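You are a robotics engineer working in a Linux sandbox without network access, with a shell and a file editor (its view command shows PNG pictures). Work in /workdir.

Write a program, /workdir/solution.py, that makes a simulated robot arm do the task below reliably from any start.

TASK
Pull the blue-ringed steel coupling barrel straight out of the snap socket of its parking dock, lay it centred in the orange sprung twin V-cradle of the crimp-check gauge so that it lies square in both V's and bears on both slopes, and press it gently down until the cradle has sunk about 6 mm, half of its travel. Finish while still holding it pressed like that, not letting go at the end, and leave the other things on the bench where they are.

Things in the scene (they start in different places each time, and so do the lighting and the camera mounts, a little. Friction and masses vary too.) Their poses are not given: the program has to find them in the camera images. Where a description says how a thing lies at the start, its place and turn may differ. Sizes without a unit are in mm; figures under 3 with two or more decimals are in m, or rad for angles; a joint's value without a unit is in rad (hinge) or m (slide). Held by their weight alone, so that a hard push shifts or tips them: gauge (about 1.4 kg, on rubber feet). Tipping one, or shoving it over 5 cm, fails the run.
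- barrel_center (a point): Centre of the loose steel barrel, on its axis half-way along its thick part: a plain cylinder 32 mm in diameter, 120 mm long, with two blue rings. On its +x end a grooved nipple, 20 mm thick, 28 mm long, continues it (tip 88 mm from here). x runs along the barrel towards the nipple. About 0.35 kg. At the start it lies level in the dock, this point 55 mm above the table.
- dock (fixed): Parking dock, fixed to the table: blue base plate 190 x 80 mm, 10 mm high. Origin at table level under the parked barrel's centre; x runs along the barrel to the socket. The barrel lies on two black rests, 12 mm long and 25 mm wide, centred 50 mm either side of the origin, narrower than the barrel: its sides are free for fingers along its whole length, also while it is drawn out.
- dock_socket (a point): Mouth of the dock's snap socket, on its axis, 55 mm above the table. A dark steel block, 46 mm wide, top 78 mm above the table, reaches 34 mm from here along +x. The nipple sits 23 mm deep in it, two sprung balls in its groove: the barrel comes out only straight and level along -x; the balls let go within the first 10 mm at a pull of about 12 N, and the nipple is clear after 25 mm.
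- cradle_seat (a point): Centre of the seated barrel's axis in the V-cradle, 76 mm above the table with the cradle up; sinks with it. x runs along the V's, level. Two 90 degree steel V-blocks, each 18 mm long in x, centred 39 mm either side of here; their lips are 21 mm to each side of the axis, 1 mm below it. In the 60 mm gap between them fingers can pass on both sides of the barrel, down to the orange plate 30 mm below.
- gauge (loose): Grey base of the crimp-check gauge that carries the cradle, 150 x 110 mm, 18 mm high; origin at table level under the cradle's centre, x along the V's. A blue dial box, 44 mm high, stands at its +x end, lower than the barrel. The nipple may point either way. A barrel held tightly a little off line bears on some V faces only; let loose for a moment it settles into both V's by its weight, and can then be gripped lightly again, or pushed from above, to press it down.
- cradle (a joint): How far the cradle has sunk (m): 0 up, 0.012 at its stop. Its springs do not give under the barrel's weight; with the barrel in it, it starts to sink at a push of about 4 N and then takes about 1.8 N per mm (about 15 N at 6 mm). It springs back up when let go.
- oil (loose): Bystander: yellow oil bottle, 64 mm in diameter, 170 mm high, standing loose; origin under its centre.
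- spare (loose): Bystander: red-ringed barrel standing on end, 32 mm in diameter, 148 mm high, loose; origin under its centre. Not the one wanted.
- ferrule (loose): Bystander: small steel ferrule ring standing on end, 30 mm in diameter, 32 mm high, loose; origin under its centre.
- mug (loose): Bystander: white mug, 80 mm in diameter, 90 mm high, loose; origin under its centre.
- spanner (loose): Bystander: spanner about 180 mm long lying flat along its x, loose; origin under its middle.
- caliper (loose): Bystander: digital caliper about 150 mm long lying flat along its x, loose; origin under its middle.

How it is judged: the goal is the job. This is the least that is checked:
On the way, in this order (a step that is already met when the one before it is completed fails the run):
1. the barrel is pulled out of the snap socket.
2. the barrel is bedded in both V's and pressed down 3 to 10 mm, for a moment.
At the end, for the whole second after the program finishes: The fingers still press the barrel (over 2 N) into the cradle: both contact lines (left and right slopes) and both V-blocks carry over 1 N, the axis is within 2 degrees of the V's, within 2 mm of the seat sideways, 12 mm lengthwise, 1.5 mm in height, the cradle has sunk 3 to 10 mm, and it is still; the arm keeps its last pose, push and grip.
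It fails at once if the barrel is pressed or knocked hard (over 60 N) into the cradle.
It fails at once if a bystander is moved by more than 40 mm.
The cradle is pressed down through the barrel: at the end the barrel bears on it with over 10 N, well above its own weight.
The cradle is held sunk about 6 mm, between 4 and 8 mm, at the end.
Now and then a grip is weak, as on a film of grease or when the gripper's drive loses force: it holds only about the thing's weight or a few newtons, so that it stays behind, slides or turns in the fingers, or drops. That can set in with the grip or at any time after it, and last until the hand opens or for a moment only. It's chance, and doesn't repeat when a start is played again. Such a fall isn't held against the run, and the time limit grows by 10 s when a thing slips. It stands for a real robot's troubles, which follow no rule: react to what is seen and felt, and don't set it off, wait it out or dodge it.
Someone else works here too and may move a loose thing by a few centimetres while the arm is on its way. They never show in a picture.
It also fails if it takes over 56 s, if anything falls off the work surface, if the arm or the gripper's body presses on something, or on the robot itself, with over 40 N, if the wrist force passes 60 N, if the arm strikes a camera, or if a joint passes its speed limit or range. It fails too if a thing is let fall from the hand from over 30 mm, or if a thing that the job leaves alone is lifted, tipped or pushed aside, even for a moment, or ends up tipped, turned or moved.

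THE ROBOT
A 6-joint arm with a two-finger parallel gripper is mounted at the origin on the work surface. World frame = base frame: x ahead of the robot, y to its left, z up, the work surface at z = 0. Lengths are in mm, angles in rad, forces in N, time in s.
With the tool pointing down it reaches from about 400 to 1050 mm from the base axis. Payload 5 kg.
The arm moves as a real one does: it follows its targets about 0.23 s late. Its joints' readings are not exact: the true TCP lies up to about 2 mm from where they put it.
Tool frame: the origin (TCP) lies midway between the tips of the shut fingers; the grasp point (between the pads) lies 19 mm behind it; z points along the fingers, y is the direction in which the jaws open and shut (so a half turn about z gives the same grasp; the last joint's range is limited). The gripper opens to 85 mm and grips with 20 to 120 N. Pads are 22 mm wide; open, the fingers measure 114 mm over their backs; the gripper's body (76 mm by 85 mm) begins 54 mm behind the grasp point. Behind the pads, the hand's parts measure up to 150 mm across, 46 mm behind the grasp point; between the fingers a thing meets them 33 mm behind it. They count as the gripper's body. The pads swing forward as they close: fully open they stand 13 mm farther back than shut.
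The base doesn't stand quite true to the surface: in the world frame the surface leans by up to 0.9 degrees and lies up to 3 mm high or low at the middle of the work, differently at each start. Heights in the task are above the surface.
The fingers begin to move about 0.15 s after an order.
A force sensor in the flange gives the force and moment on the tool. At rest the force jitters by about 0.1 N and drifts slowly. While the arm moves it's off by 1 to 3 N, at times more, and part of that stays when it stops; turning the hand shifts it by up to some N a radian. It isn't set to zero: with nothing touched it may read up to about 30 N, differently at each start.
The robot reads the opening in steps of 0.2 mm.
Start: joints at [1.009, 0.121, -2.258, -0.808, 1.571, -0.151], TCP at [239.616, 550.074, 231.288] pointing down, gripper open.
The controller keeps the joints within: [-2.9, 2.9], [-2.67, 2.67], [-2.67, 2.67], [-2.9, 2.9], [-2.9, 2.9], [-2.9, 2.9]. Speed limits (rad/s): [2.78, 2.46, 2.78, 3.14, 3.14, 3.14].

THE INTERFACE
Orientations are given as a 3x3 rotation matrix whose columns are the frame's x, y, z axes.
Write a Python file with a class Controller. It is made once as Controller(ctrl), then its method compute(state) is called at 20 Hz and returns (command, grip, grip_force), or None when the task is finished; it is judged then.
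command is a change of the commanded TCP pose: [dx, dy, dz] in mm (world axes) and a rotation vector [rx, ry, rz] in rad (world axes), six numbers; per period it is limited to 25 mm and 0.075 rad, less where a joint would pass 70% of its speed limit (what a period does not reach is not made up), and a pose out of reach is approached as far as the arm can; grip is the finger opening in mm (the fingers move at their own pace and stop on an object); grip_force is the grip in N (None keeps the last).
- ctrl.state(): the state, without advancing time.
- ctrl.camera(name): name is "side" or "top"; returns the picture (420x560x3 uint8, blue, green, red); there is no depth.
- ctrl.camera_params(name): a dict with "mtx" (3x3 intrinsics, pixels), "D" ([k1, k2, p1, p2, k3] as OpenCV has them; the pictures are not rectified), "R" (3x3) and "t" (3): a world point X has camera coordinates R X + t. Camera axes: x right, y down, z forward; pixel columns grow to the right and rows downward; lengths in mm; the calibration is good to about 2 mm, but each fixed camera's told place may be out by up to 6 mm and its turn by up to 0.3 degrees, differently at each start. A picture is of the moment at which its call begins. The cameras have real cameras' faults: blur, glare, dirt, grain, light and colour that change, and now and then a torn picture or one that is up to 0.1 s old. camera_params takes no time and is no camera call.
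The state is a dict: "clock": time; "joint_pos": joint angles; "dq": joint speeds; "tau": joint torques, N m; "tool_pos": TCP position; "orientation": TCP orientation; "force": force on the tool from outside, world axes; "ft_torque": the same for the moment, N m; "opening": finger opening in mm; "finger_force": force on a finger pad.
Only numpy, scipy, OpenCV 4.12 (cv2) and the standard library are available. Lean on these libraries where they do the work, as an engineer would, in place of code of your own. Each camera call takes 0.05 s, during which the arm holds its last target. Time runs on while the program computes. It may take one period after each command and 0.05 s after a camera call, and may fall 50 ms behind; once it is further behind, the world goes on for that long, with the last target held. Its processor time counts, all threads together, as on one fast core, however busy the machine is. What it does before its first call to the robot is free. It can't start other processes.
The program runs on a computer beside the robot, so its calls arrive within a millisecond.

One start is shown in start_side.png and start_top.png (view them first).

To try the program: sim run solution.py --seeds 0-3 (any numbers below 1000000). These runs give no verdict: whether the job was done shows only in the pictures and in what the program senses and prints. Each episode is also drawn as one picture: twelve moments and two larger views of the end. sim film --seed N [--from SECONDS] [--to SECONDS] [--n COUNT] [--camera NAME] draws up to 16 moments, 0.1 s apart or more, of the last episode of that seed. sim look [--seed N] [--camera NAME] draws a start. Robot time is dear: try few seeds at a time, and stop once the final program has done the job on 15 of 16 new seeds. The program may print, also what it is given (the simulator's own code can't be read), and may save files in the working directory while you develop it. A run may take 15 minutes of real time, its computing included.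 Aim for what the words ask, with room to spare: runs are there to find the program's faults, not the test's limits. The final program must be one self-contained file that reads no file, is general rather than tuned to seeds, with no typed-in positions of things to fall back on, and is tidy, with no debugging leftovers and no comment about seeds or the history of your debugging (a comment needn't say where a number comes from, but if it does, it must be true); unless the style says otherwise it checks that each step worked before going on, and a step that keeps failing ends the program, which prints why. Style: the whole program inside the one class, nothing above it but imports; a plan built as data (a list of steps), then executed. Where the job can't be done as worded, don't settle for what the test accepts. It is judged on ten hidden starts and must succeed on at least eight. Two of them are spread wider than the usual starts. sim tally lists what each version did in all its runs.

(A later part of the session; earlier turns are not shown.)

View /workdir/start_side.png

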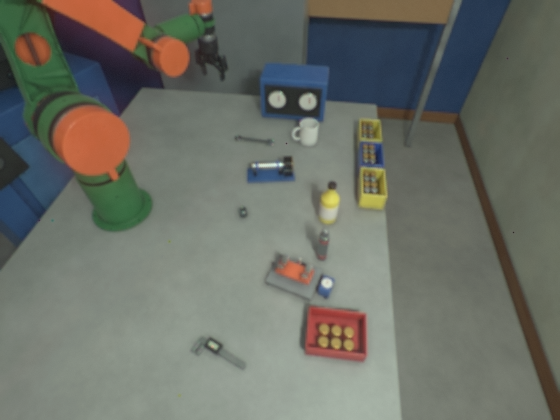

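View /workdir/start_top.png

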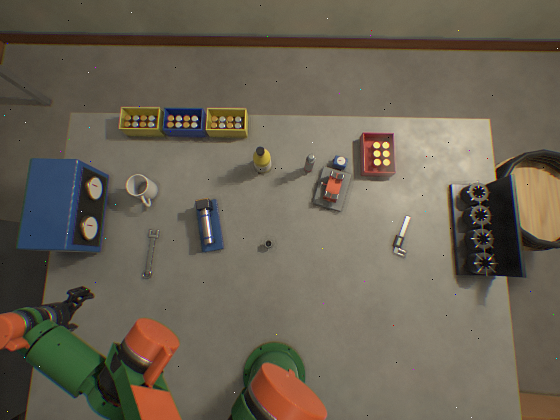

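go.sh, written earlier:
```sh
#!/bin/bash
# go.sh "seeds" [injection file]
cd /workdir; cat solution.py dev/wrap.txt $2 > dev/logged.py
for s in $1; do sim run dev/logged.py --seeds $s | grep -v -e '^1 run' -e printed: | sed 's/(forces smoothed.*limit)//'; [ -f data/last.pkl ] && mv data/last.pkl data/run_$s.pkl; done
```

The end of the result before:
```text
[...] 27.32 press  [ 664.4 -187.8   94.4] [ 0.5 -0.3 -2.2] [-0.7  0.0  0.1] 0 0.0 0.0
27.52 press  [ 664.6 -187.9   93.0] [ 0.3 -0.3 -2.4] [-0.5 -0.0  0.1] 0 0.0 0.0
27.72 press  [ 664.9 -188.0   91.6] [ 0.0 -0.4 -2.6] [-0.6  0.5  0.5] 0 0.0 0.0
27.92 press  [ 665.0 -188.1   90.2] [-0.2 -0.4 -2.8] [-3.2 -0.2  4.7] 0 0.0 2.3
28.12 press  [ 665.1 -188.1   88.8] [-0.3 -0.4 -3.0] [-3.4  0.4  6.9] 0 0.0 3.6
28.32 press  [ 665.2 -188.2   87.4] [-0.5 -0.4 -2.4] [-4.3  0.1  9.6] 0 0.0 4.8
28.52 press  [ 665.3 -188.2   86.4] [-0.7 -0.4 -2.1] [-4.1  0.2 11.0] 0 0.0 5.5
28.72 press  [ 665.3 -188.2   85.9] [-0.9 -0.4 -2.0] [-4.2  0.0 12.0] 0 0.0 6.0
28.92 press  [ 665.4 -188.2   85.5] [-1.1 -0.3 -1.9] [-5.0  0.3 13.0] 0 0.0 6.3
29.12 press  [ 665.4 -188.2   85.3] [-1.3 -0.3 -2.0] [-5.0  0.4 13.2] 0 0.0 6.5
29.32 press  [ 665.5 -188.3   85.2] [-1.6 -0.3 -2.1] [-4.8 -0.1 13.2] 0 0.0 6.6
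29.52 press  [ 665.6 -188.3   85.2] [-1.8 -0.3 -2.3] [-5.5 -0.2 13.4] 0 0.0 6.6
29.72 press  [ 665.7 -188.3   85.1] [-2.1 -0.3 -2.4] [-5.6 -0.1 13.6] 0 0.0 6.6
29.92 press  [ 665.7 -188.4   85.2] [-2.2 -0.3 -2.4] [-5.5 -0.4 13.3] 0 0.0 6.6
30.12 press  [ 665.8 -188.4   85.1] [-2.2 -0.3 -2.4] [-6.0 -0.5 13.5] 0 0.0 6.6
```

```bash
cd /workdir; cat > dev/ed.py <<'E'
import re
P='/workdir/solution.py'; v=open(P).read()
def rep(a,b):
    global v
    assert v.count(a)==1,(v.count(a),a)
    v=v.replace(a,b)
def fn(name,new):
    global v
    a=v.index('    def %s('%name); m=re.compile(r'\n\n    (def |@|# ---)').search(v,a)
    v=v[:a]+new.strip('\n')+(v[m.start():] if m else '\n')
def save(): open(P,'w').write(v)
E
cd dev; python3 - <<'E'
from common import *
L,P=pickle.load(open('/workdir/data/probe0.pkl','rb')); d=P[-1]
print([(h,proj(d['side_p'],d['st']['tool_pos']+[0,0,h]).round()) for h in (200,240,280,320)])
from ed import *
rep('''    UP = np''','''    NEAREST = 478.0             # distance from the base axis at which the upright hand keeps the elbow off its limit
    WRIST = 250.0               # TCP to the wrist, roughly
    MAX_TILT = 0.45             # of the hand about its jaw axis
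    UP = np''')
rep('''    GAP_PLAY''','''    DRAW = 31.0                 # length of the pull, with room to spare for the nipple
    GAP_PLAY''')
rep('self.barrel_shape = self._barrel_shape()','self.barrel_shape = self._barrel_shape(0.0, nipple_ends=(-1, 1))      # a loose barrel may lie either way')
rep('''self._dock_shape(with_barrel=True)
        self.empty_dock_shape = self._dock_shape(with_barrel=False)''','self._dock_shape()')
rep('def _dock_shape(self, with_barrel)','def _dock_shape(self)')
rep('(self._barrel_shape(self.DOCK_HEIGHT) if with_barrel else [])','self._barrel_shape(self.DOCK_HEIGHT, nipple_ends=(1,))')
fn('_barrel_shape','''
    def _barrel_shape(self, height, nipple_ends):
        def rod(material, x0, x1, radius):
            return self._prism(material, [(x0, y, height + z) for y, z in self._circle(radius)], (x1 - x0, 0, 0))
        faces = [face for end in nipple_ends for face in rod(f"nipple {end}", 60 * end, 88 * end, 10)]
        faces += rod("steel", -60, 60, self.RADIUS)
        for x in (-self.RING, self.RING):
            faces += rod("ring", x - 3, x + 3, self.RADIUS + 0.3)[2:]
        return faces
''')
rep('"regrip": [self._let_go] +','"regrip": [self._let_go, self._glance] +')
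rep('''        self.opening = 85.0
''','''        self.sent = self.position.copy(), self.orientation
        self.opening = 85.0
''')
rep('''        self.first_view = None                          # top view of the untouched bench
''','')
rep('''        self.first_view = views[0]
''','')
rep('''        self.hold_pitch = self.hold_sag = 0.0           # how the barrel has turned and sunk in the fingers
''','''        self.hold_tilt = 0.0                            # tilt of the hand at which the held barrel is level
        self.hold_sag = 0.0                             # how far it has slid towards the fingertips
''')
fn('compute','''
    def compute(self, state):
        self.state = state
        try:
            next(self.runner)
        except StopIteration:
            return None
        position, orientation = self.sent
        self.sent = self.position.copy(), self.orientation
        turn = Rotation.from_matrix(self.orientation @ orientation.T).as_rotvec()
        return np.r_[self.position - position, turn], self.opening, self.grip_force
''')
fn('_reach','''
    def _reach(self):
        """Lower the open fingers on both sides of the barrel, at its centre of mass if its direction is known."""
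        yaw = self._hand_yaw(self.barrel)
        sense = np.cos(yaw - self.barrel[3])
        balance, draw = (self.BALANCE, self.DRAW) if self.lies_in == "dock" else (0, 0)
        grasp = self._moved(self.barrel, balance)[:3]
        tilt = max(self._lean(self._moved(self.barrel, -draw), yaw),
                   self._lean(self.gauge, self._hand_yaw(self.gauge)), key=abs)
        self.hold_offset, self.hold_tilt = sense * balance, tilt - sense * self.barrel[4]
        self.opening = {"dock": 64.0, "cradle": 46.0, "open": 58.0}[self.lies_in]
        yield from self._travel(grasp + 28 * self.UP, yaw, tilt)
        yield from self._tare()
        goal = grasp + self.GRIP_DEPTH * self.orientation[:, 2]
        if self.lies_in == "open":
            yield from self._move(goal + 9 * self.UP, speed=30, limit=8)
            yield from self._wait(0.2)
            if (yield from self._feel_down(goal[2] - 9, speed=6)):
                self.position[2] = self.state["tool_pos"][2]
            yield from self._move(self.position + 6 * self.UP)      # room for the pads to swing forward
        else:
            yield from self._move(goal, speed=60, limit=10)
        yield from self._wait(0.4)
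''')
rep('''        self.opening = self.state["opening"]
        offset = np.sign(self._force()[1]) * max(self.opening / 2 - self.RADIUS + 0.3, 0)
''','''        offset = np.sign(self._force()[1]) * max(self.state["opening"] / 2 - self.RADIUS + 0.4, 0)
''')
rep('''        for self.grip_force in (self.LIGHT, self.FIRM):
            for _ in range(9):
                self._comply((0, 0.006, 0.004))
                yield
''','''        for period in range(18):
            self.grip_force = self.LIGHT if period < 5 else self.FIRM
            self._comply((0, 0.006, 0.004))
            yield
''')
fn('_pull','''
    def _pull(self):
        """Draw the barrel along the dock's axis until the balls have let go and the nipple is clear."""
        if self.lies_in != "dock":
            return
        out = -self._axes(self.dock[3])[:, 0]
        parked = self.position - out * (out @ (self.barrel - self.dock)[:3])
        peak = slipped = 0.0
        while (self.position - parked) @ out < self.DRAW + slipped:
            self.position += out * self.PERIOD * (12 if self.latched else 25)
            self._comply((0, 0.006, 0.004))
            yield
            drawn = (self.state["tool_pos"] - parked) @ out
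            pull = (self.force_zero - self.state["force"]) @ out
            if self.latched and pull > peak:
                peak, slipped = pull, max(drawn - 4, 0)
            elif peak > 8 and pull < 0.6 * peak:
                self.latched = False
            if pull > 35:
                self.position = parked + drawn * out
                raise self.Failed("the barrel jams in the socket", "regrip")
            if self.latched and drawn > 14:
                raise self.Failed("the fingers slid along the barrel without a snap", "regrip")
            if self._grip_is_weak():
                raise self.Failed("the grip has lost its force", "regrip")
        yield from self._wait(0.2)
''')
rep('''            if self._force()[2] < -12:''','''            if self._force()[2] < -10 or self._grip_is_weak():''')
rep('''"the barrel is caught", "search")''','''"the barrel is caught or only weakly held", "regrip")''')
rep('''self.HOVER_HEIGHT * self.UP, yaw)''','''self.HOVER_HEIGHT * self.UP, yaw, self._carrying_tilt())''')
fn('_lay','''
    def _lay(self):
        """Lower the barrel and follow the slope it meets down to the bottom of the V's."""
        yaw, tilt = self._hand_yaw(self.gauge, near=self._yaw()), self._carrying_tilt()
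        offset = np.clip(self.hold_offset, -self.GAP_PLAY, self.GAP_PLAY)
        seated = (self.gauge[:3] + self._axes(yaw) @ (offset, 0, self.SEAT_HEIGHT)
                  - self.GRIP_DEPTH * self._axes(yaw, tilt)[:, 2])
        droop = self.hold_sag + 50 * abs(np.sin(self.hold_tilt - tilt))
        yield from self._move(seated + (21 + droop) * self.UP, yaw, tilt, speed=100)
        yield from self._wait(0.4)
        yield from self._tare()
        if not (yield from self._feel_down(seated[2] - 13, speed=13)):
            raise self.Failed("the barrel met no cradle", "place again")
        self.position[2] = self.state["tool_pos"][2] - 2
        downhill = steady = 0
        for _ in self._wait(5):
            yield
            _, sideways, carried = self._force()
            on_slope = abs(sideways) > max(0.25 * carried, 2) and sideways * downhill >= 0
            steady = steady + 1 if carried > 5 and not on_slope else 0
            if steady == 3 or carried > 30 or self.position[2] < seated[2] - 17:
                break
            if on_slope:
                downhill = np.sign(sideways)
                self.position += 3.5 * self.PERIOD * downhill * self._level_axes()[:, 1]
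            if carried < 7:
                self.position[2] -= 5 * self.PERIOD
        rest = self.state["tool_pos"] - seated
        if steady < 3 or rest[2] > 11 + droop:
            raise self.Failed("the barrel did not come to rest in the V's", "place again")
        self.lies_in = "cradle"
        across = self._level_axes()[:, 1]
        self.barrel = np.r_[self.gauge[:3] + across * (across @ rest) + self.SEAT_HEIGHT * self.UP, self.gauge[3:]]
        self.above_barrel = self.barrel[:3] + (self.RADIUS + 13 + np.clip(rest[2], -2, 4)) * self.UP
''')
fn('_settle','''
    def _settle(self):
        """Let the barrel settle into both V's, shut the fingers above it, and see that it lies centred."""
        yield from self._let_go()
        yield from self._move(np.r_[self.position[:2], self.above_barrel[2] + 2], speed=90)
        self.opening = 0.0
        tilt = self._lean(self.gauge, self._yaw())
        self.above_barrel -= 10 * np.sign(tilt) * self._level_axes()[:, 0]      # tilted fingers press with an edge
        yield from self._move(self.above_barrel, self._yaw(), tilt)
        yield from self._wait(0.3)
        offset = self._offset_along(self._moved(self.gauge_from_side[0], 0, self.SEAT_HEIGHT))
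        if offset is not None and abs(offset) > 6:
            raise self.Failed(f"the barrel lies {abs(offset):.0f} mm off centre", "regrip")
''')
rep('''        for _ in range(round(1.6 / self.PERIOD)):
            self._comply((0.008, 0.008, 0))
            self.position[2] += np.clip(0.07 * (top - self.SINK - self.state["tool_pos"][2]), -0.2, 0.2)
            yield
            if self._force()[2] > 30:
                self.position[2] = top
                raise self.Failed("the cradle does not give", "search")
        push = (yield from self._mean_force(0.5))[2]''','''        while (to_go := self.state["tool_pos"][2] - top + self.SINK) > 0.15:
            self._comply((0, 0.005, 0))
            self.position[2] -= np.clip(1.2 * to_go, 1, 4) * self.PERIOD
            yield
            if self._force()[2] > 30 or self.position[2] < top - 2.5 * self.SINK:
                self.position[2] = top
                raise self.Failed("the cradle does not give", "search")
        yield from self._wait(0.4)
        push = (yield from self._mean_force(0.4))[2]''')
fn('_stand_back','''
    def _glance(self):
        """Raise the hand and see from the side how far along the dock or the cradle the barrel lies."""
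        if self.lies_in == "open":
            raise self.Failed("the barrel may have rolled", "search")
        yield from self._move(np.r_[self.position[:2], self.HOVER_HEIGHT], speed=150)
        yield from self._wait(0.3)
        docked = self.lies_in == "dock"
        if docked:
            self.barrel = self._moved(self.dock, 0, self.DOCK_HEIGHT)
        offset = self._offset_along(self.barrel if docked else self._moved(self.gauge_from_side[0], 0, self.SEAT_HEIGHT))
        if offset is None or docked and offset < -22:       # clear of the socket it is free to roll
            raise self.Failed("the barrel may have rolled", "search")
        self.barrel = self._moved(self.barrel, offset)
        self.latched = docked and offset > -4

    def _stand_back(self):
        """Clear both cameras' view of the bench."""
        tilt = self._carrying_tilt() if self.holding else 0.0
        yield from self._travel(self.home, np.arctan2(self.home[1], self.home[0]) / 2, tilt)
''')
fn('_find_barrel','''
    def _find_barrel(self):
        """Look for the two blue rings anywhere on the bench, and work out what the barrel rests on."""
        top, side = views = [self._look(name) for name in self.cameras]
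        score, pose = max((self._triangulate(rough, top, side) for rough in self._ring_pairs(top)), key=lambda c: c[0])
        if score < 3 * self.GOOD_RINGS:
            raise self.Failed("the barrel cannot be seen", "search")
        self.lies_in, self.latched = "open", False
        for name, fixture, height in (("dock", self.dock, self.DOCK_HEIGHT), ("cradle", self.gauge, self.SEAT_HEIGHT)):
            centre = self._along_ray(top, pose[:3], height)
            along, across, _ = self._axes(fixture[3]).T @ (centre - fixture[:3])
            if abs(along) < 50 and abs(across) < 11 and abs(np.sin(pose[3] - fixture[3])) < 0.2:
                self.lies_in, self.latched = name, name == "dock" and along > -4
                self.barrel = np.r_[centre, fixture[3:]]
        if self.lies_in == "open":
            pose, _ = self._fit(self.barrel_shape, pose, views, free=range(5))
            if pose[2] < self.RADIUS + 7 and abs(pose[4]) < 0.12:
                pose = np.r_[self._along_ray(top, pose[:3], self.RADIUS), pose[3], 0]
            before, _ = self._fit(self.barrel_shape, pose, [top])
            self.barrel, _ = self._fit(self.barrel_shape, before, [self._look("top")])
            if not self._agree(before, self.barrel, 2.5, 0.1):
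                raise self.Failed("the barrel is still rolling", "search")
        yield
''')
import ed
a=ed.v.index('    def _check_hold'); b=ed.v.index('    # ------------------------------------------------------------------ motion')
ed.v=ed.v[:a]+ed.v[b:]
rep('''    def _surroundings(''','''    def _ring_pairs(self, view):
        """A few rough level poses at which two thin blue marks are seen a ring spacing apart."""
        height = 2 * self.RADIUS
        marks = cv2.morphologyEx(self._flatten(view, view["blueness"], height), cv2.MORPH_TOPHAT, np.ones((5, 5)))
        rows, columns = np.unravel_index(np.argsort(cv2.blur(marks, (3, 3)), None)[-700:], marks.shape)
        spots = np.array(self.AREA)[:, 0] + (np.c_[columns, rows] + 0.5) * self.CELL
        yaws = np.tile(np.arange(60) * np.pi / 30, len(spots))
        centres = np.c_[np.repeat(spots, 60, 0) + self.RING * np.c_[np.cos(yaws), np.sin(yaws)],
                        np.full_like(yaws, self.RADIUS)]
        contrast = self._ring_contrast(view, centres, yaws, 0)
        for _ in range(3):
            best = contrast.argmax()
            yield np.r_[centres[best], yaws[best], 0]
            contrast[np.linalg.norm(centres - centres[best], axis=1) < 30] = -1

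    def _along_ray(self, cam, point, height):
        """Where the camera's line of sight through a point passes the given height (or heights)."""
        ray = self._eye(cam) - point
        return point + np.multiply.outer((height - point[2]) / ray[2], ray)

    def _triangulate(self, rough, top, side):
        """Add the height and pitch that suit the side view to a pose seen from the top; return a score and the pose."""
        height, pitch = np.mgrid[self.RADIUS:96:4, -0.4:0.41:0.1].reshape(2, -1)
        centres = self._along_ray(top, rough[:3], height)
        score = (self._ring_contrast(top, centres, rough[3], pitch)
                 + 2 * np.maximum(self._ring_contrast(side, centres, rough[3], pitch), 0))
        score[height - 60 * np.abs(pitch) < self.RADIUS - 1] = -1       # one end would be inside the bench
        best = score.argmax()
        return score[best], np.r_[centres[best], rough[3], pitch[best]]

    def _offset_along(self, pose):
        """How far along the axis of a pose the side camera sees the barrel's centre; None if it sees no barrel there."""
        shifts = np.array(list(product(np.arange(-40.0, 41), (0,), (-4, 0, 4))))
        contrast = self._ring_contrast(self._look("side"), pose[:3] + shifts @ self._axes(pose[3]).T, pose[3], 0)
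        return shifts[contrast.argmax(), 0] if contrast.max() > self.GOOD_RINGS else None

    def _check_hold(self, view):
        """Measure how the barrel sits in the fingers; small differences are the camera's error and are ignored."""
        axes, yaw = self._level_axes(), self._yaw()
        grasp = self.state["tool_pos"] - self.GRIP_DEPTH * self.orientation[:, 2]
        offset, sag, pitch = np.mgrid[-40:41:2, -9:25:3, -1.2:1.21:0.1].reshape(3, -1)
        centres = grasp + np.c_[-offset * np.cos(pitch), 0 * sag, offset * np.sin(pitch) - sag] @ axes.T
        contrast = self._ring_contrast(view, centres, yaw, pitch)
        best = np.argmax(contrast * (1 - 0.3 * np.abs(pitch)))
        self.hold_sag = 0.0
        if contrast[best] < self.GOOD_RINGS:
            return
        pose, _ = self._fit(self.barrel_shape, np.r_[centres[best], yaw, pitch[best]], [view], free=(0, 2, 4))
        along, _, above = self._axes(*pose[3:]).T @ (grasp - pose[:3])
        if abs(along - self.hold_offset) > 4:
            self.hold_offset = along
        if abs(pose[4]) > 0.1:
            self.hold_tilt = self._carrying_tilt() - pose[4]
        self.hold_sag = np.clip(above, 0, self.GRIP_DEPTH)

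    def _surroundings(''')
rep('''    def _move(self''','''    def _lean(self, pose, yaw):
        """The least tilt of the hand that keeps the wrist far enough from the base at a pose."""
        tilts = np.array(sorted(np.arange(-18, 19) / 18 * self.MAX_TILT, key=abs))
        wrists = pose[:2] + self.WRIST * np.outer(np.sin(tilts), (np.cos(yaw), np.sin(yaw)))
        return tilts[np.minimum(np.linalg.norm(wrists, axis=1), self.NEAREST).argmax()]

    def _carrying_tilt(self):
        return np.clip(self.hold_tilt, -self.MAX_TILT, self.MAX_TILT)

    def _grip_is_weak(self):
        return self.state["finger_force"] < 0.75 * self.LIGHT

    def _move(self''')
fn('_travel','''
    def _travel(self, goal, yaw, tilt):
        """Go to a place over the top of everything on the bench (or directly, if already there) and come to rest."""
        if np.linalg.norm((goal - self.position)[:2]) > 45:
            if self.position[2] < self.TRAVEL_HEIGHT - 1:
                yield from self._move(np.r_[self.position[:2], self.TRAVEL_HEIGHT], speed=250)
            over = np.r_[goal[:2], max(self.TRAVEL_HEIGHT, goal[2])]
            yield from self._move(over, yaw, tilt, speed=300 if self.holding else 440)
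        elif self.position[2] < goal[2] - 10:
            yield from self._move(np.r_[self.position[:2], goal[2]], speed=120)
        yield from self._move(goal, yaw, tilt, speed=180)
        yield from self._wait(0.4)
        if np.linalg.norm(self.state["tool_pos"] - goal) > 5:
            yield from self._wait(0.4)
        if np.linalg.norm(self.state["tool_pos"] - goal) > 5:      # the controller has cut a command short
            self.position, self.orientation = np.array(self.state["tool_pos"]), np.array(self.state["orientation"])
            self.sent = self.position.copy(), self.orientation
            yield from self._move(goal, yaw, tilt, speed=80)
            yield from self._wait(0.5)
            if np.linalg.norm(self.state["tool_pos"] - goal) > 8:
                raise self.Failed("the place is out of reach", "place again" if self.holding else "search")
''')
save()
w=open('wrap.txt').read().replace('s.hold_pitch','s.hold_tilt').replace("        if m: print","        if t == 'press': m += ('j3min', round(min(l['joint_pos'][2] for l in s.log),2))\n        if m: print")
w=w.replace("    def inject(s","""    def _offset_along(s, p):
        o = super()._offset_along(p); print('   along', o, 'contrast %.3f' % s.rc); return o
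    def _check_hold(s, v):
        super()._check_hold(v); print('   hold contrast %.3f' % s.rc)
    def _triangulate(s, *a):
        o = super()._triangulate(*a); print('   cand %.3f' % o[0], np.round(o[1], 2)); return o
    def _ring_contrast(s, *a):
        c = super()._ring_contrast(*a); s.rc = c.max(); return c
    def inject(s""")
open('wrap.txt','w').write(w)
E
cd ..; dev/go.sh "3 11 5 10"
```

```text
[(200, array([282., 211.])), (240, array([282., 200.])), (280, array([282., 188.])), (320, array([282., 175.]))]
seed 3: ran (30.18 s, 1.28 s of it while the program computed)
  peaks : {'wrist_N': 16.17, 'joint_speed': 0.41}; upsets: ['gauge was moved 25 mm at 2.2 s']
      0.1 survey [ 452.7 -133.1    4.8] [562.6 244.8 340.5]
      9.4 grip err [-0.4  5.2] F [1.1 0.6 2.7] ff 59.5
       hold contrast 0.053
    The gauge has been moved by 24 mm.
      16.4 aim off/pitch/sag [ 6.  10.  13.3]
      21.0 lay rel [ 3.1  1.8 63.1] F [0.2 0.8 6.5]
       along 2.0 contrast 0.044
    Done: the cradle is held 6.0 mm down with 13.9 N.
      28.9 press rel [ 0.5  2.4 84.9] F [-4.  -3.3 14.6] j3min -2.61
seed 3 drawn, picture: /workdir/pics/film_20_3.png
seed 11: ran (27.6 s, 0.8 s of it while the program computed)
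  peaks : {'wrist_N': 16.03, 'joint_speed': 0.48}
      0.1 survey [406.3 127.2 333.5] [513.1 -60.2 338.6]
      9.1 grip err [1.1 2.3] F [ 0.5 -0.8 11.2] ff 59.6
       hold contrast 0.016
      15.1 aim off/pitch/sag [ 6.  17.5  1.7]
      18.3 lay rel [ 0.8  0.2 65.1] F [ 1.5 -0.7  8.9]
       along -2.0 contrast 0.039
    Done: the cradle is held 6.1 mm down with 14.6 N.
      26.3 press rel [ 0.5  0.6 83.6] F [-4.1 -1.4 14.6] j3min -2.59
seed 11 drawn, picture: /workdir/pics/film_21_11.png
seed 5: ran (37.05 s, 1.8 s of it while the program computed)
  peaks : {'wrist_N': 15.74, 'joint_speed': 0.31}
      0.1 survey [ 560.4 -224.2  347.5] [519.8 185.8 333.7]
      10.1 grip err [0.1 0.5] F [-2.2  2.8  9.4] ff 58.4
       hold contrast 0.034
    16.4 s, step 'aim': the gauge cannot be made out from the side; next: place again.
       hold contrast 0.037
      24.4 aim off/pitch/sag [6.  0.  8.3]
      28.5 lay rel [ 7.   1.3 63.7] F [-0.5 -2.3  9.1]
       along -2.0 contrast 0.021
    Done: the cradle is held 6.1 mm down with 14.7 N.
      35.8 press rel [ 0.5  2.  88.4] F [-4.1 -1.7 14.7] j3min -2.43
seed 5 drawn, picture: /workdir/pics/film_22_5.png
seed 10: ran (28.78 s, 0.98 s of it while the program computed)
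  peaks : {'wrist_N': 15.5, 'joint_speed': 0.37}
      0.1 survey [511.8 161.8 339.7] [ 572.4 -265.5   19.9]
      9.2 grip err [0.1 0.2] F [-0.2 -0.9  8.3] ff 59.0
       hold contrast 0.047
      16.1 aim off/pitch/sag [6. 0. 0.]
      20.6 lay rel [ 6.4 -2.2 55.3] F [ 1.6 -0.5 10.2]
       along -2.0 contrast 0.049
    Done: the cradle is held 6.0 mm down with 14.2 N.
      27.5 press rel [ 0.6 -2.4 87.1] F [-2.6  2.9 14.4] j3min -2.52
seed 10 drawn, picture: /workdir/pics/film_23_10.png
```

```bash
cd /workdir/dev; python3 - <<'E'
from ed import *
fn('_aim','''
    def _aim(self):
        """See whether the barrel has slid or turned in the fingers, and whether the gauge has been moved."""
        yield
        view = self._look("side")
        self._check_hold(view)
        before, match_before = self.gauge_from_side
        pose, (match,) = self._fit(self.gauge_shape, before, [view])
        if match > 0.65 * match_before and self._agree(pose, before, 4, 0.05):
            return
        pose, (match,) = self._fit(self.gauge_shape, self._search(self.gauge_shape, view, 45), [view])
        if match > max(0.8 * match_before, self.GOOD_MATCH) and self._agree(pose, before, 100, 0.8):
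            self.gauge = np.r_[self.gauge[:3] + (pose - before)[:3], pose[3:]]
            self.gauge_from_side = pose, match
            print(f"The gauge is seen {np.linalg.norm((pose - before)[:2]):.0f} mm from where it was.")
        elif not self.gauge_rechecked:
            raise self.Failed("the gauge cannot be made out from the side", "place again")
''')
rep('''        self.lies_in = "dock"  ''','''        self.gauge_rechecked = False                    # both cameras have seen it again with the barrel in hand
        self.lies_in = "dock"  ''')
rep('''            raise self.Failed("the gauge cannot be seen", "place again")
''','''            raise self.Failed("the gauge cannot be seen", "place again")
        self.gauge_rechecked = self.holding
''')
rep('-9:25:3','-12:29:4')
save()
for n,(tag,t,d) in dict(a=('carry',1.6,.35),b=('lift',.1,.9),c=('pull',0,1.3),d=('lay',.3,.35),e=('carry',.6,.35)).items():
    open(f'inj_{n}.txt','w').write(f'''
    def inject(s, out):
        t = s.state['clock']
        if s.tag == {tag!r} and t - s.t0 >= {t}: s.mem.setdefault('t', t)
        if 't' in s.mem and t - s.mem['t'] < {d}: return out[0], 36, out[2]
        return out
    def _grip_is_weak(s): return False
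''')
E
cd ..; dev/go.sh 6 dev/inj_a.txt;  dev/go.sh 7 dev/inj_b.txt; dev/go.sh 8 dev/inj_c.txt
```

```text
seed 6: ran (45.39 s, 1.29 s of it while the program computed)
  peaks : {'wrist_N': 32.57, 'joint_speed': 0.42}
      0.1 survey [526.2 139.2 353.1] [496.4 -99.8 350.5]
      8.9 grip err [0.  0.4] F [-1.   0.4  8.8] ff 58.8
    13.7 s, step 'carry': the barrel has slipped out of the fingers; next: search.
       cand 0.331 [565.85  25.98  24.     2.93   0.  ]
       cand 0.192 [497.73 -88.8   32.     2.93   0.  ]
       cand 0.247 [914.99 431.65  32.     6.18   0.  ]
      18.9 find_barrel open False [566.3  27.7  16.  166.5   0. ]
      29.8 grip err [0.  0.4] F [ 1.1 -0.4  2.6] ff 58.9
       hold contrast 0.067
      33.5 aim off/pitch/sag [-0.  0.  0.]
      37.1 lay rel [ 0.5  1.1 65.2] F [ 1.3 -1.4  9.3]
       along 0.0 contrast 0.050
    Done: the cradle is held 6.1 mm down with 15.1 N.
      44.1 press rel [ 0.7  1.3 89.6] F [-3.6  0.8 15. ] j3min -2.55
seed 6 drawn, picture: /workdir/pics/film_24_6.png
seed 7: ran (45.44 s, 1.39 s of it while the program computed)
  peaks : {'wrist_N': 16.18, 'joint_speed': 0.43}
      0.1 survey [ 451.6 -220.3  344.6] [564.7 323.2  18.5]
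      10.0 grip err [0.4 1.3] F [-0.8 -1.2 -0.3] ff 60.4
    13.2 s, step 'carry': the barrel has slipped out of the fingers; next: search.
       cand 0.426 [ 422.79 -208.71   52.      6.07    0.  ]
       cand 0.089 [ 799.96 -381.64   16.      2.83    0.  ]
       cand 0.098 [8.5404e+02 4.8668e+02 5.6000e+01 7.3000e-01 1.0000e-01]
      18.6 find_barrel dock False [ 422.6 -208.2   55.   344.6    0. ]
      27.5 grip err [0.4 1.3] F [ 1.7 -1.3  6.7] ff 59.8
       hold contrast 0.062
      33.0 aim off/pitch/sag [ 6. -4. 18.]
      37.2 lay rel [ 7.9 -1.6 74.9] F [0.5 0.4 8.6]
       along 2.0 contrast 0.067
    Done: the cradle is held 6.1 mm down with 14.6 N.
      44.1 press rel [ 1.  -1.4 92. ] F [-6.6  0.4 14.8] j3min -2.61
seed 7 drawn, picture: /workdir/pics/film_25_7.png
seed 8: ran (38.08 s, 1.43 s of it while the program computed)
  peaks : {'wrist_N': 15.7, 'joint_speed': 0.34}; upsets: ['gauge was moved 16 mm at 24.0 s']
      0.1 survey [433.1 355.9  16.2] [ 589.  -155.5  352.5]
      8.4 grip err [-0.9  3. ] F [-1.3 -1.1 11.9] ff 58.3
    9.9 s, step 'pull': the fingers slid along the barrel without a snap; next: regrip.
       along -1.0 contrast 0.041
      17.9 grip err [-1.   3.4] F [ 1.1 -0.4  7.4] ff 58.9
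       hold contrast 0.064
    The gauge is seen 16 mm from where it was.
      24.7 aim off/pitch/sag [6.  0.  1.4]
      29.5 lay rel [ 6.7  1.9 59. ] F [ 0.7 -0.4  7.5]
       along -2.0 contrast 0.047
    Done: the cradle is held 6.1 mm down with 15.3 N.
      36.8 press rel [ 0.9  2.1 86.6] F [-4.5  1.3 15.6] j3min -2.47
seed 8 drawn, picture: /workdir/pics/film_26_8.png
```

View /workdir/pics/film_24_6.png

```bash
cd /workdir; python3 dev/pl.py 6 22 29 4; echo; python3 dev/pl.py 7 23 45 6
```

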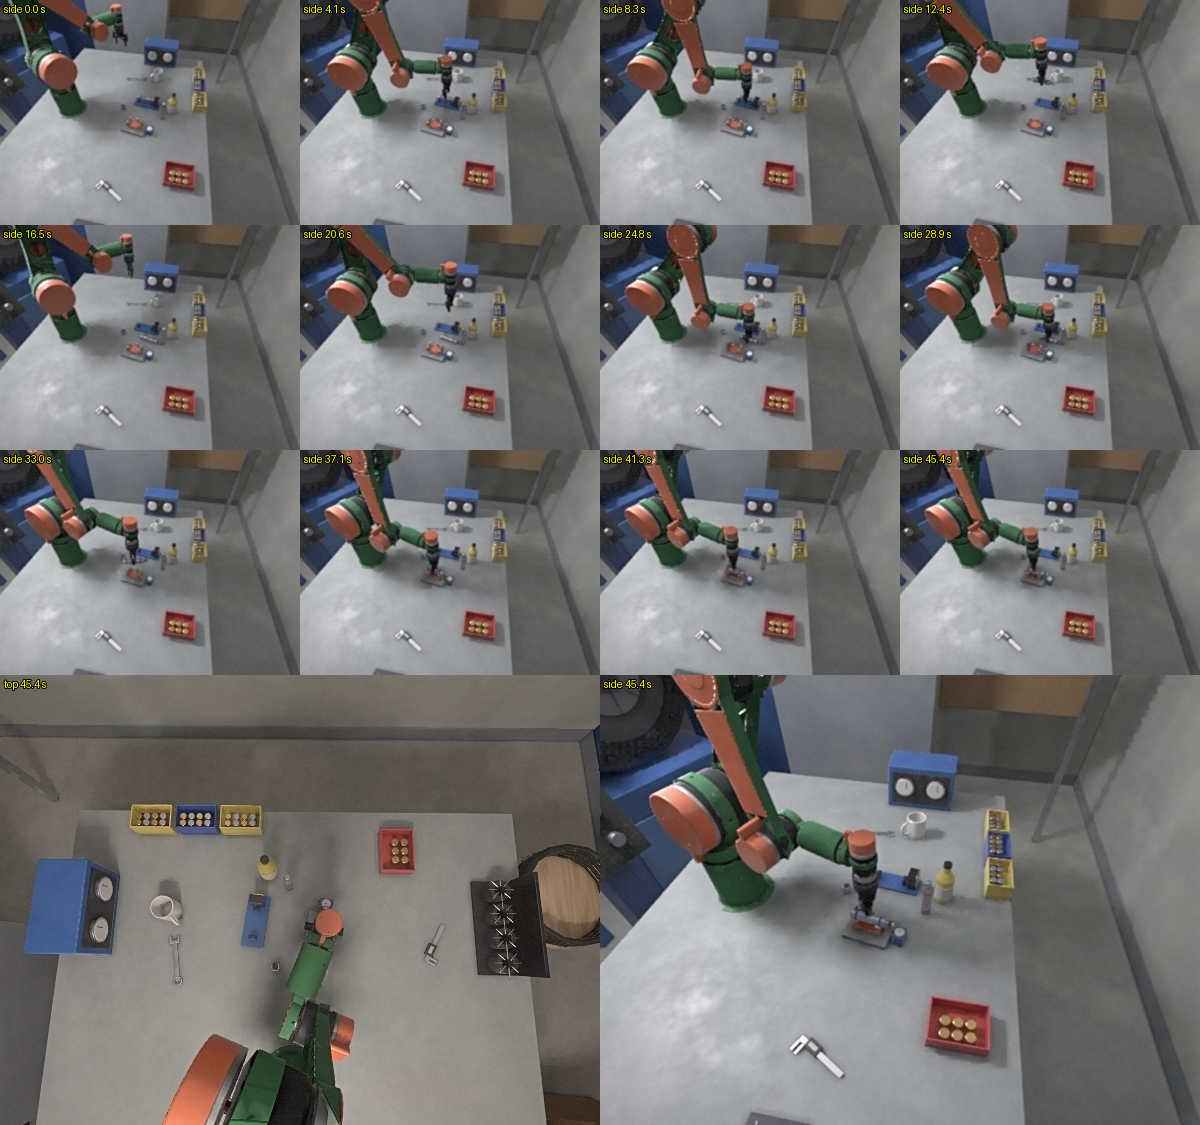

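```text
22.07 reach  [ 562.6   30.0   48.4] [ 4.2 -1.4 -4.4] [-0.9 -0.3 -0.3] 58 57.9 0.0
22.27 reach  [ 565.1   28.9   45.0] [ 1.5 -0.9 -1.0] [-0.2 -1.1  0.0] 58 57.9 0.0
22.47 reach  [ 567.7   28.0   47.4] [-1.2 -0.6 -3.4] [-0.2 -0.7 -0.2] 58 57.9 0.0
22.67 reach  [ 567.0   27.9   45.7] [-0.6 -0.4 -1.9] [-0.1  0.4 -0.6] 58 57.9 0.0
22.87 reach  [ 566.6   27.9   44.4] [-0.2 -0.3 -4.2] [ 0.0  0.8  0.6] 58 57.9 0.0
23.07 reach  [ 567.0   27.9   42.4] [-0.6 -0.3 -8.0] [ 0.0 -0.3  1.0] 58 57.9 0.0
23.27 reach  [ 566.4   28.0   36.3] [ 0.0 -0.3 -7.8] [ 0.2 -0.2  0.5] 58 57.9 0.0
23.47 reach  [ 566.3   28.0   30.4] [ 0.1 -0.3 -7.9] [ 0.8  0.2  0.8] 58 57.9 0.0
23.67 reach  [ 566.6   27.9   24.9] [-0.2 -0.3 -8.3] [ 0.3 -0.3  0.9] 58 57.9 0.0
23.87 reach  [ 566.5   28.0   19.0] [-0.1 -0.3 -8.3] [ 0.3  0.4  0.6] 58 57.9 0.0
24.07 reach  [ 566.5   28.0   13.1] [-0.1 -0.3 -5.9] [ 0.7 -0.3  1.7] 58 57.9 0.0
24.27 reach  [ 566.2   28.0    8.5] [ 0.2 -0.3 -1.5] [ 0.5 -0.2  0.3] 58 57.9 0.0
24.47 reach  [ 566.5   28.0    7.9] [-0.1 -0.3 -1.5] [ 0.8 -0.6  0.6] 58 57.9 0.0
24.67 reach  [ 566.9   27.9    7.8] [-0.5 -0.4 -2.6] [ 0.6 -0.1  0.3] 58 57.9 0.0
24.87 reach  [ 566.5   28.0    6.0] [-0.1 -0.3 -2.0] [ 0.7 -0.6  0.5] 58 57.9 0.0
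25.07 reach  [ 566.5   28.0    4.8] [-0.1 -0.3 -2.0] [ 0.2  0.2  1.4] 58 57.9 0.0
25.27 reach  [ 566.6   28.0    3.7] [-0.1 -0.3 -2.1] [ 0.3  0.1  1.5] 58 57.9 0.0
25.47 reach  [ 566.5   28.0    2.5] [-0.1 -0.3 -2.1] [ 0.6  0.5  1.3] 58 57.9 0.0
25.67 reach  [ 566.5   28.0    1.3] [-0.1 -0.3 -2.1] [ 0.7  0.6  0.6] 58 57.9 0.0
25.87 reach  [ 566.5   28.0    0.1] [-0.1 -0.3 -2.1] [ 0.6  0.0  0.7] 58 57.9 0.0
26.07 reach  [566.5  28.0  -1.1] [-0.1 -0.3 -2.1] [-0.2 -0.2  0.7] 58 57.9 0.0
26.27 reach  [566.7  28.0  -1.5] [-0.3 -0.4  3.1] [-18.0  -3.5  26.4] 58 58.1 12.7
26.47 reach  [ 567.2   27.9    0.2] [-0.8 -0.4  4.4] [ 0.3  0.4  0.3] 58 57.9 0.0
26.67 reach  [ 567.5   27.9    4.9] [-1.1 -0.5 -0.3] [ 0.2  0.0  0.5] 58 57.9 0.0
26.87 reach  [ 567.0   28.0    5.4] [-0.6 -0.4 -0.8] [ 0.5  0.2  0.9] 58 57.9 0.0
27.07 grip   [ 566.7   28.0    5.2] [-0.3 -0.4 -0.6] [ 0.1 -0.3  0.5] 58 57.9 0.0
27.27 grip   [ 566.6   28.0    5.1] [-0.2 -0.4 -0.5] [ 0.0 -0.2  0.2] 53 57.9 0.0
27.47 grip   [ 566.5   28.0    5.1] [-0.1 -0.4 -0.5] [ 0.2 -0.3  0.4] 48 53.3 0.0
27.67 grip   [ 566.5   28.0    5.1] [-0.1 -0.4 -0.5] [ 0.1 -0.1  0.4] 44 48.5 0.0
27.87 grip   [ 566.5   27.9    5.1] [-0.1 -0.3 -0.5] [ 0.1  0.0  0.3] 39 43.7 0.0
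28.07 grip   [ 566.5   27.9    5.1] [-0.1 -0.3 -0.5] [-0.2  0.1  0.1] 34 38.8 0.0
28.27 grip   [ 566.5   28.0    5.1] [-0.1 -0.3 -0.4] [ 0.2 -0.2  0.3] 29 34.0 0.0
28.47 grip   [ 566.6   27.9    5.1] [-0.2 -0.2 -0.5] [-1.4 -0.5 12.9] 28 31.4 19.6
28.67 grip   [ 566.6   27.9    5.1] [-0.2 -0.0 -0.5] [-1.2 -0.4 12.8] 28 31.4 19.6
28.87 grip   [ 566.6   27.9    5.1] [-0.2  0.0 -0.4] [-1.5 -0.3 12.6] 0 31.4 19.6

23.23 reach  [ 429.1 -210.0   81.1] [ -1.8  -0.0 -13.8] [ 0.0  0.1  0.3] 64 64.1 0.0
23.52 reach  [ 427.0 -208.9   64.5] [ -0.6  -0.5 -14.4] [-0.0 -0.3 -0.6] 64 64.1 0.0
23.82 reach  [ 425.7 -208.5   48.2] [ -0.1  -0.6 -10.5] [-0.3 -0.0 -0.5] 64 64.1 0.0
24.12 reach  [ 424.5 -208.0   38.0] [ 1.1 -0.8 -0.7] [-0.4 -0.5 -0.2] 64 64.1 0.0
24.43 grip   [ 426.0 -209.0   38.8] [-0.6 -0.2 -1.5] [-0.9 -0.6 -0.2] 64 64.1 0.0
24.73 grip   [ 425.5 -208.6   37.8] [-0.0 -0.4 -0.5] [ 0.0  0.0  0.3] 59 64.1 0.0
25.02 grip   [ 425.6 -208.8   37.8] [-0.2 -0.3 -0.6] [ 0.8  0.3  0.8] 52 56.8 0.0
25.32 grip   [ 425.6 -208.8   37.8] [-0.2 -0.3 -0.6] [ 0.7  0.3  0.7] 45 49.6 0.0
25.62 grip   [ 425.6 -208.8   37.8] [-0.2 -0.3 -0.6] [ 0.8  0.4  0.9] 38 42.5 0.0
25.93 grip   [ 425.6 -208.8   37.7] [-0.1 -0.2 -0.5] [ 0.8 -0.0  0.5] 30 35.2 0.0
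26.23 grip   [ 425.6 -208.9   37.8] [-0.2 -0.0 -0.5] [-0.3  0.5  3.5] 28 31.2 20.4
26.52 grip   [ 425.6 -208.9   37.8] [-0.2  0.1 -0.5] [-0.4  0.7  3.3] 28 31.2 20.4
26.82 grip   [ 425.6 -208.9   37.8] [-0.2  0.1 -0.5] [-0.4  0.9  3.1] 0 31.2 20.4
27.12 grip   [ 425.7 -209.0   37.9] [-0.3  0.2 -0.4] [ 2.0 -1.5  8.3] 0 30.2 59.9
27.43 grip   [ 425.7 -209.0   37.9] [-0.3  0.1 -0.2] [ 1.9 -1.4  7.9] 0 30.2 59.9
27.73 lift   [ 425.6 -209.0   38.0] [-0.3  0.1  0.9] [ 2.4 -1.1  3.6] 0 30.2 59.5
28.02 lift   [ 425.9 -209.0   40.0] [-0.5  0.1  2.6] [ 0.7  0.3 -3.1] 0 30.2 59.4
28.32 carry  [ 425.7 -208.7   43.7] [-0.3 -0.2  2.9] [ 0.7  0.6 -3.5] 0 30.2 59.4
28.62 carry  [ 423.6 -207.1   50.4] [ 2.2 -1.1 46.5] [ 0.1  1.1 -4.6] 0 30.2 59.4
28.93 carry  [ 423.9 -207.4  103.8] [ 1.9 -1.0 62.1] [ 1.0 -0.3 -2.8] 0 30.2 59.4
29.23 carry  [ 426.5 -209.2  171.6] [-1.1  0.1 23.4] [-0.7  0.6 -2.9] 0 30.2 59.4
29.52 carry  [ 426.8 -207.3  194.1] [ 13.5  22.2   0.9] [ 0.3  0.3 -2.8] 0 30.2 59.4
29.82 carry  [ 452.7 -180.3  193.8] [ 26.6  50.4   1.2] [ 0.3  0.1 -3.3] 0 30.2 59.4
30.12 carry  [ 493.3 -128.0  193.4] [ 24.1  57.5   1.6] [ 0.5  0.2 -3.9] 0 30.2 59.4
30.43 carry  [529.2 -66.0 193.2] [ 19.2  62.3   1.8] [ 0.5  1.0 -2.8] 0 30.2 59.4
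30.73 carry  [ 557.1    3.4  193.1] [ 13.7  66.3   1.9] [ 0.4  0.1 -2.8] 0 30.2 59.4
31.02 carry  [ 575.4   79.0  193.0] [  7.7  69.9   2.0] [ 1.4  0.5 -3.1] 0 30.2 59.4
31.32 carry  [ 583.2  159.3  192.8] [  1.2  72.9   2.2] [ 1.0  0.4 -2.6] 0 30.2 59.4
31.62 carry  [ 579.4  242.9  192.7] [-5.1 69.1  2.3] [ 0.6 -0.2 -2.5] 0 30.2 59.4
31.93 carry  [ 567.6  311.1  192.3] [-1.3 13.6  1.5] [ 1.4  2.5 -2.7] 0 30.2 59.4
32.23 carry  [ 567.6  323.0  192.3] [ -2.4   1.7 -33.6] [ 1.1  1.0 -1.9] 0 30.2 59.4
32.52 carry  [ 564.0  323.6  153.4] [ 1.1  0.9 -8.4] [ 0.6  1.7 -4.7] 0 30.2 59.4
32.83 carry  [ 565.7  324.9  147.0] [-0.6 -0.3 -2.0] [ 1.1  0.6 -3.3] 0 30.2 59.5
33.34 lay    [ 565.5  324.9  145.9] [ 0.2 -0.2 -5.3] [ 1.9  1.0 -2.6] 0 30.2 59.5
33.64 lay    [ 569.1  326.5  139.7] [  0.3  -0.5 -25.9] [ 0.5  0.9 -2.8] 0 30.2 59.5
33.94 lay    [ 570.6  327.2  111.2] [  1.1  -0.8 -14.0] [ 1.2  2.0 -2.9] 0 30.2 59.4
34.24 lay    [ 569.8  326.7   94.7] [ 2.1 -0.5  2.3] [ 0.2  0.6 -2.7] 0 30.2 59.4
34.54 lay    [ 572.8  327.5   99.2] [-1.0 -0.3 -2.1] [ 1.5  0.9 -2.9] 0 30.2 59.5
34.84 lay    [ 572.4  327.3   97.9] [-0.6 -0.3 -4.1] [-0.3 -0.2  0.1] 0 30.2 59.5
35.14 lay    [ 571.5  326.9   93.2] [ 0.4 -0.2 -3.3] [ 0.1 -0.6  0.5] 0 30.2 59.5
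35.44 lay    [ 571.5  326.9   89.5] [ 0.4 -0.2 -3.5] [-0.5 -0.3  1.0] 0 30.2 59.5
35.74 lay    [ 572.0  327.1   85.9] [-0.2 -0.2 -3.8] [-0.7  0.1  0.3] 0 30.2 59.5
36.04 lay    [ 572.1  327.1   82.1] [-0.3 -0.2 -3.9] [-0.6  0.1  0.0] 0 30.2 59.5
36.34 lay    [ 572.2  327.1   78.3] [-0.3 -0.1 -2.0] [-0.2 -1.6  3.2] 0 30.2 59.7
36.64 lay    [ 572.4  327.0   76.7] [-0.5 -1.0 -1.1] [-1.7 -5.4  6.8] 0 30.2 60.3
36.94 lay    [ 572.7  326.7   76.5] [-0.7 -1.7 -2.2] [-1.2 -4.0  7.1] 0 30.2 60.2
37.24 settle [ 573.1  325.5   74.9] [-0.6 -1.0 -1.1] [ 0.5  0.4  8.6] 44 30.2 60.2
37.54 settle [ 573.1  325.1   74.5] [-0.6 -0.6 -0.7] [ 0.1  0.5  3.3] 44 44.0 0.0
37.84 settle [ 573.2  324.9   74.5] [-0.6 -0.4  3.2] [-0.1 -0.3  2.9] 44 44.0 0.0
38.14 settle [ 572.1  324.4   80.0] [ 0.7 -0.2 20.6] [-0.2 -0.4  2.7] 44 44.0 0.0
38.44 settle [ 574.0  325.1  105.3] [-1.4 -0.3  5.7] [-0.7  0.0  3.7] 44 44.0 0.0
38.74 settle [ 571.4  324.0  108.7] [-4.4  0.7  0.7] [ 1.4 -1.0  3.8] 0 30.7 0.0
39.04 settle [ 566.9  322.7  109.1] [-1.2  0.7 -0.1] [ 0.9 -0.7  2.8] 0 0.0 0.0
39.49 press  [ 565.5  322.9  108.7] [ 0.1  0.1  0.3] [ 0.1 -0.1  2.9] 0 0.0 0.0
39.79 press  [ 565.6  323.2  109.1] [-0.1 -0.2 -2.1] [-0.5 -0.2  0.2] 0 0.0 0.0
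40.09 press  [ 565.9  323.3  107.7] [-0.4 -0.2 -3.1] [ 0.3  0.1  0.5] 0 0.0 0.0
40.39 press  [ 565.7  323.3  104.7] [-0.2 -0.2 -2.5] [ 0.3 -0.3  0.5] 0 0.0 0.0
40.69 press  [ 565.8  323.3  102.4] [-0.3 -0.2 -2.6] [ 0.0 -0.4 -0.1] 0 0.0 0.0
40.99 press  [ 565.7  323.3  100.0] [-0.3 -0.2 -2.6] [ 0.1 -0.3 -0.0] 0 0.0 0.0
41.29 press  [ 565.9  323.4   97.8] [-0.4 -0.2 -2.8] [-2.7 -0.4  6.2] 0 0.0 2.7
41.59 press  [ 566.1  323.4   95.8] [-0.6 -0.2 -2.2] [-4.2  0.4  9.2] 0 0.0 4.4
41.89 press  [ 566.2  323.5   94.6] [-0.8 -0.2 -2.1] [-4.2 -0.6 10.8] 0 0.0 5.4
42.19 press  [ 566.3  323.5   93.7] [-0.9 -0.3 -1.9] [-4.8 -0.4 12.5] 0 0.0 6.2
42.49 press  [ 566.3  323.5   93.1] [-0.9 -0.3 -1.7] [-5.5 -0.1 13.3] 0 0.0 6.7
42.79 press  [ 566.4  323.5   92.7] [-0.9 -0.3 -1.6] [-5.8 -0.1 14.2] 0 0.0 7.0
43.09 press  [ 566.4  323.5   92.5] [-1.0 -0.3 -1.7] [-5.8  0.0 14.6] 0 0.0 7.2
43.39 press  [ 566.4  323.6   92.2] [-1.0 -0.3 -1.6] [-6.9  0.1 15.0] 0 0.0 7.5
43.69 press  [ 566.5  323.6   92.1] [-1.0 -0.3 -1.4] [-6.7  0.3 14.7] 0 0.0 7.6
43.99 press  [ 566.5  323.6   92.0] [-1.0 -0.3 -1.4] [-6.6  0.3 15.2] 0 0.0 7.6
```

```bash
cd /workdir; python3 dev/pl.py 2 15.0 16.7 4; echo; python3 dev/pl.py 3 1.9 2.6 3; echo; python3 dev/pl.py 8 23.4 25.4 3
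```

```text
15.19 carry  [ 647.7 -174.3  192.6] [ 0.1 -4.6 -9.4] [ 0.2 -0.2 -4.1] 0 30.4 59.8
15.39 carry  [ 650.3 -177.3  189.8] [ -2.3  -1.5 -33.0] [ 0.6 -0.4 -1.9] 0 30.4 59.8
15.59 carry  [ 648.7 -177.8  164.5] [ -0.7  -1.0 -19.3] [ 0.5 -0.3 -3.9] 0 30.4 59.8
15.79 carry  [ 646.7 -177.7  145.5] [ 1.3 -1.3 -0.5] [-0.3  0.4 -4.4] 0 30.4 59.8
15.99 carry  [ 648.7 -178.7  147.1] [-0.6 -0.2 -2.1] [ 0.3 -0.3 -3.1] 0 30.4 59.8

 1.93 reach  [ 345.6  467.5  226.0] [ -18.1 -107.7   -5.4] [-0.9 -1.2 -0.8] 64 64.1 0.0
 2.08 reach  [ 387.2  421.6  223.5] [ -21.2 -106.5   -5.6] [-0.5  0.8 -0.2] 64 64.1 0.0
 2.23 reach  [ 423.2  372.0  220.8] [ -24.1 -104.8   -5.7] [-0.2 -0.8  0.1] 64 64.1 0.0
 2.38 reach  [ 453.3  319.0  218.1] [ -26.9 -102.5   -5.7] [ 0.1  0.4  0.6] 64 64.1 0.0
 2.53 reach  [ 477.0  263.9  215.5] [ -29.5 -100.1   -5.7] [-0.5 -0.7  0.1] 64 64.1 0.0

23.41 carry  [592.4 -95.7 192.9] [-14.9 -52.4   2.1] [-0.3 -0.5 -2.6] 0 30.4 59.6
23.56 carry  [ 589.9 -130.3  192.8] [ -6.2 -21.1   2.0] [-0.1 -0.3 -1.7] 0 30.4 59.6
23.71 carry  [ 588.3 -145.6  193.4] [-1.6 -6.3 -6.1] [-0.2  0.3 -1.9] 0 30.4 59.6
23.86 carry  [ 589.2 -149.2  193.5] [ -1.8  -2.6 -27.5] [-0.4  0.7 -2.4] 0 30.4 59.6
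24.01 carry  [ 591.2 -151.1  184.0] [ -3.3  -0.4 -35.4] [-0.4 -0.7 -1.5] 0 30.4 59.6
24.16 carry  [ 589.0 -150.7  161.5] [ -1.2  -1.2 -16.5] [-0.6 -0.2 -3.1] 0 30.4 59.6
24.31 carry  [ 587.2 -150.5  146.7] [ 0.5 -1.8 -1.7] [ 0.3  0.4 -3.6] 0 30.4 59.6
24.46 carry  [ 588.3 -151.5  146.5] [-0.4 -0.6 -1.5] [ 0.8 -0.1 -2.4] 0 30.4 59.6
24.61 aim    [ 589.1 -152.0  147.9] [-1.0  0.1 -2.9] [ 0.5  0.6 -2.3] 0 30.4 59.6
```

```bash
cd /workdir/dev; python3 - <<'E'
from ed import *
rep('blueness=tint[..., 0].copy()','blueness=np.maximum(tint[..., 0], -0.02)')
rep('(21 + droop)','(25 + droop)'); rep('rest[2] > 11 + droop','rest[2] > 16 + droop')
rep('self.RADIUS) > 11','self.RADIUS) > 13')
rep('goal[2] - 9, speed=6','goal[2] - 9, speed=5')
rep('''        yield from self._wait(0.4)
        yield from self._tare()
        if not''','''        yield from self._wait(0.25)
        if self._gauge_has_moved(self._look("side")):
            raise self.Failed("the gauge is no longer under the barrel", "aim again" if self.gauge_rechecked else "place again")
        yield from self._tare()
        if not'''.replace('"aim again" if self.gauge_rechecked else ',''))
rep('''        offset = self._offset_along(self._moved(self.gauge_from_side[0], 0, self.SEAT_HEIGHT))
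''','''        view = self._look("side")
        if self._gauge_has_moved(view):
            raise self.Failed("the gauge has moved from under the barrel", "search")
        offset = self._offset_along(view, self._seat_from_side())
''')
rep('self._offset_along(self.barrel if docked else self._moved(self.gauge_from_side[0], 0, self.SEAT_HEIGHT))','self._offset_along(self._look("side"), self.barrel if docked else self._seat_from_side())')
rep('''    def _offset_along(self, pose):
        """How far along the axis of a pose the side camera sees the barrel's centre; None if it sees no barrel there."""''','''    def _seat_from_side(self):
        return self._moved(self.gauge_from_side[0], 0, self.SEAT_HEIGHT)

    def _gauge_has_moved(self, view):
        """A coarse check from the side that still works with the barrel hiding part of the cradle."""
        before, match_before = self.gauge_from_side
        pose, (match,) = self._fit(self.gauge_shape, before, [view], free=(0, 1))
        if match < 0.55 * match_before:
            return not self.gauge_rechecked
        return match_before > self.GOOD_MATCH and not self._agree(pose, before, 8, 0.1)

    def _offset_along(self, view, pose):
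        """How far along the axis of a pose the barrel's centre is seen; None if no barrel is seen there."""''')
rep('self._ring_contrast(self._look("side"), pose','self._ring_contrast(view, pose')
rep('self._agree(poses[0], self.gauge, 8, 0.1)','self._agree(poses[0], self.gauge, 4, 0.05)')
save()
w=open('wrap.txt').read().replace('_offset_along(s, p)','_offset_along(s, *p)').replace('_offset_along(p)','_offset_along(*p)'); open('wrap.txt','w').write(w)
E
cat > replay.py <<'E'
from common import *
import sys; sys.path.insert(0,'/workdir')
from solution import Controller
class C:
    def __init__(s,P): s.P=P; s.q=[]
    def camera(s,n): return s.q.pop()
    def camera_params(s,n): return s.P[0]['cam']
    def state(s): return s.P[0]['st']
def views(seed):
    L,P=pickle.load(open(f'/workdir/data/run_{seed}.pkl','rb')); k=C(P); c=Controller(k)
    for i in range(0,len(P),3):
        p=P[i]; k.q=[x['im'] for x in P[i:i+3]]; c.cameras[p['n']]=p['cam']; c.state=p['st']; c.__dict__.update(pickle.loads(p['know']))
        yield c,p,c._look(p['n'])
if __name__=='__main__':
  for s in sys.argv[1:]:
    for c,p,v in views(s):
        if p['tag'] in('settle','lay'):
            b,mb=c.gauge_from_side; q,m=c._fit(c.gauge_shape,b,[v],free=(0,1)); det=[]
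            for d in((12,0),(0,12),(0,-12),(-25,0),(20,20),(0,40),(40,0)):
                c.gauge_from_side=b+np.r_[d,0,0,0],mb; det.append(int(c._gauge_has_moved(v)))
            print(s,p['tag'],(q-b)[:2].round(1),round(m[0]/mb,2),det)
        if p['tag'] in('find_barrel','survey') and p['n']=='side': print('    ',s,p['tag'],[(round(float(a),3),b[:3].round().tolist()) for a,b in (c._triangulate(r,top,v) for r in c._ring_pairs(top))])
        top=v
E
OMP_NUM_THREADS=1 python3 replay.py 1 2 3 4 5 6 7 8 10 11
```

```text
     1 survey [(0.422, [622.0, -179.0, 40.0]), (0.092, [916.0, 418.0, 28.0]), (0.077, [928.0, 349.0, 16.0])]
1 settle [ 0.1 -2. ] 0.95 [1, 1, 0, 1, 1, 1, 1]
     2 survey [(0.268, [524.0, 273.0, 56.0]), (0.128, [637.0, 512.0, 16.0]), (0.079, [602.0, -608.0, 16.0])]
2 settle [-0.1 -0.4] 0.82 [1, 1, 1, 1, 1, 1, 1]
     3 survey [(0.228, [451.0, -135.0, 48.0]), (0.1, [506.0, -126.0, 16.0]), (0.084, [674.0, 502.0, 16.0])]
3 settle [-1.5 -1. ] 1.01 [1, 1, 1, 1, 1, 1, 1]
     4 survey [(0.265, [525.0, 248.0, 60.0]), (0.108, [899.0, 320.0, 76.0]), (0.182, [914.0, 409.0, 52.0])]
4 settle [1.4 3. ] 0.83 [1, 0, 1, 0, 1, 1, 1]
     5 survey [(0.345, [560.0, -228.0, 48.0]), (0.077, [622.0, -238.0, 16.0]), (0.212, [914.0, 422.0, 48.0])]
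5 settle [ 0.2 -6.8] 1.09 [1, 1, 0, 1, 1, 1, 1]
     6 survey [(0.234, [523.0, 137.0, 52.0]), (0.167, [921.0, 434.0, 16.0]), (0.179, [894.0, 318.0, 92.0])]
     6 find_barrel [(0.329, [566.0, 26.0, 24.0]), (0.222, [915.0, 428.0, 40.0]), (0.075, [930.0, 346.0, 16.0])]
6 settle [ 0.7 -4. ] 0.88 [1, 1, 0, 1, 1, 1, 1]
     7 survey [(0.43, [452.0, -220.0, 56.0]), (0.079, [621.0, 518.0, 20.0]), (0.079, [509.0, -236.0, 24.0])]
     7 find_barrel [(0.413, [423.0, -209.0, 52.0]), (0.076, [621.0, 521.0, 20.0]), (0.075, [502.0, -230.0, 16.0])]
7 settle [ 1.2 -0.4] 0.97 [1, 1, 1, 1, 1, 1, 1]
     8 survey [(0.257, [434.0, 359.0, 52.0]), (0.197, [898.0, 407.0, 60.0]), (0.076, [508.0, 374.0, 24.0])]
8 settle [0.4 1.1] 0.86 [1, 1, 0, 1, 1, 1, 1]
     10 survey [(0.284, [511.0, 158.0, 72.0]), (0.17, [910.0, 424.0, 52.0]), (0.097, [582.0, -609.0, 16.0])]
10 settle [ 1.8 -1.8] 0.68 [1, 1, 1, 1, 1, 1, 1]
     11 survey [(0.181, [401.0, 127.0, 40.0]), (0.114, [917.0, 434.0, 16.0]), (0.061, [466.0, 93.0, 16.0])]
11 settle [0.6 3.2] 0.89 [1, 1, 0, 0, 1, 1, 1]
```

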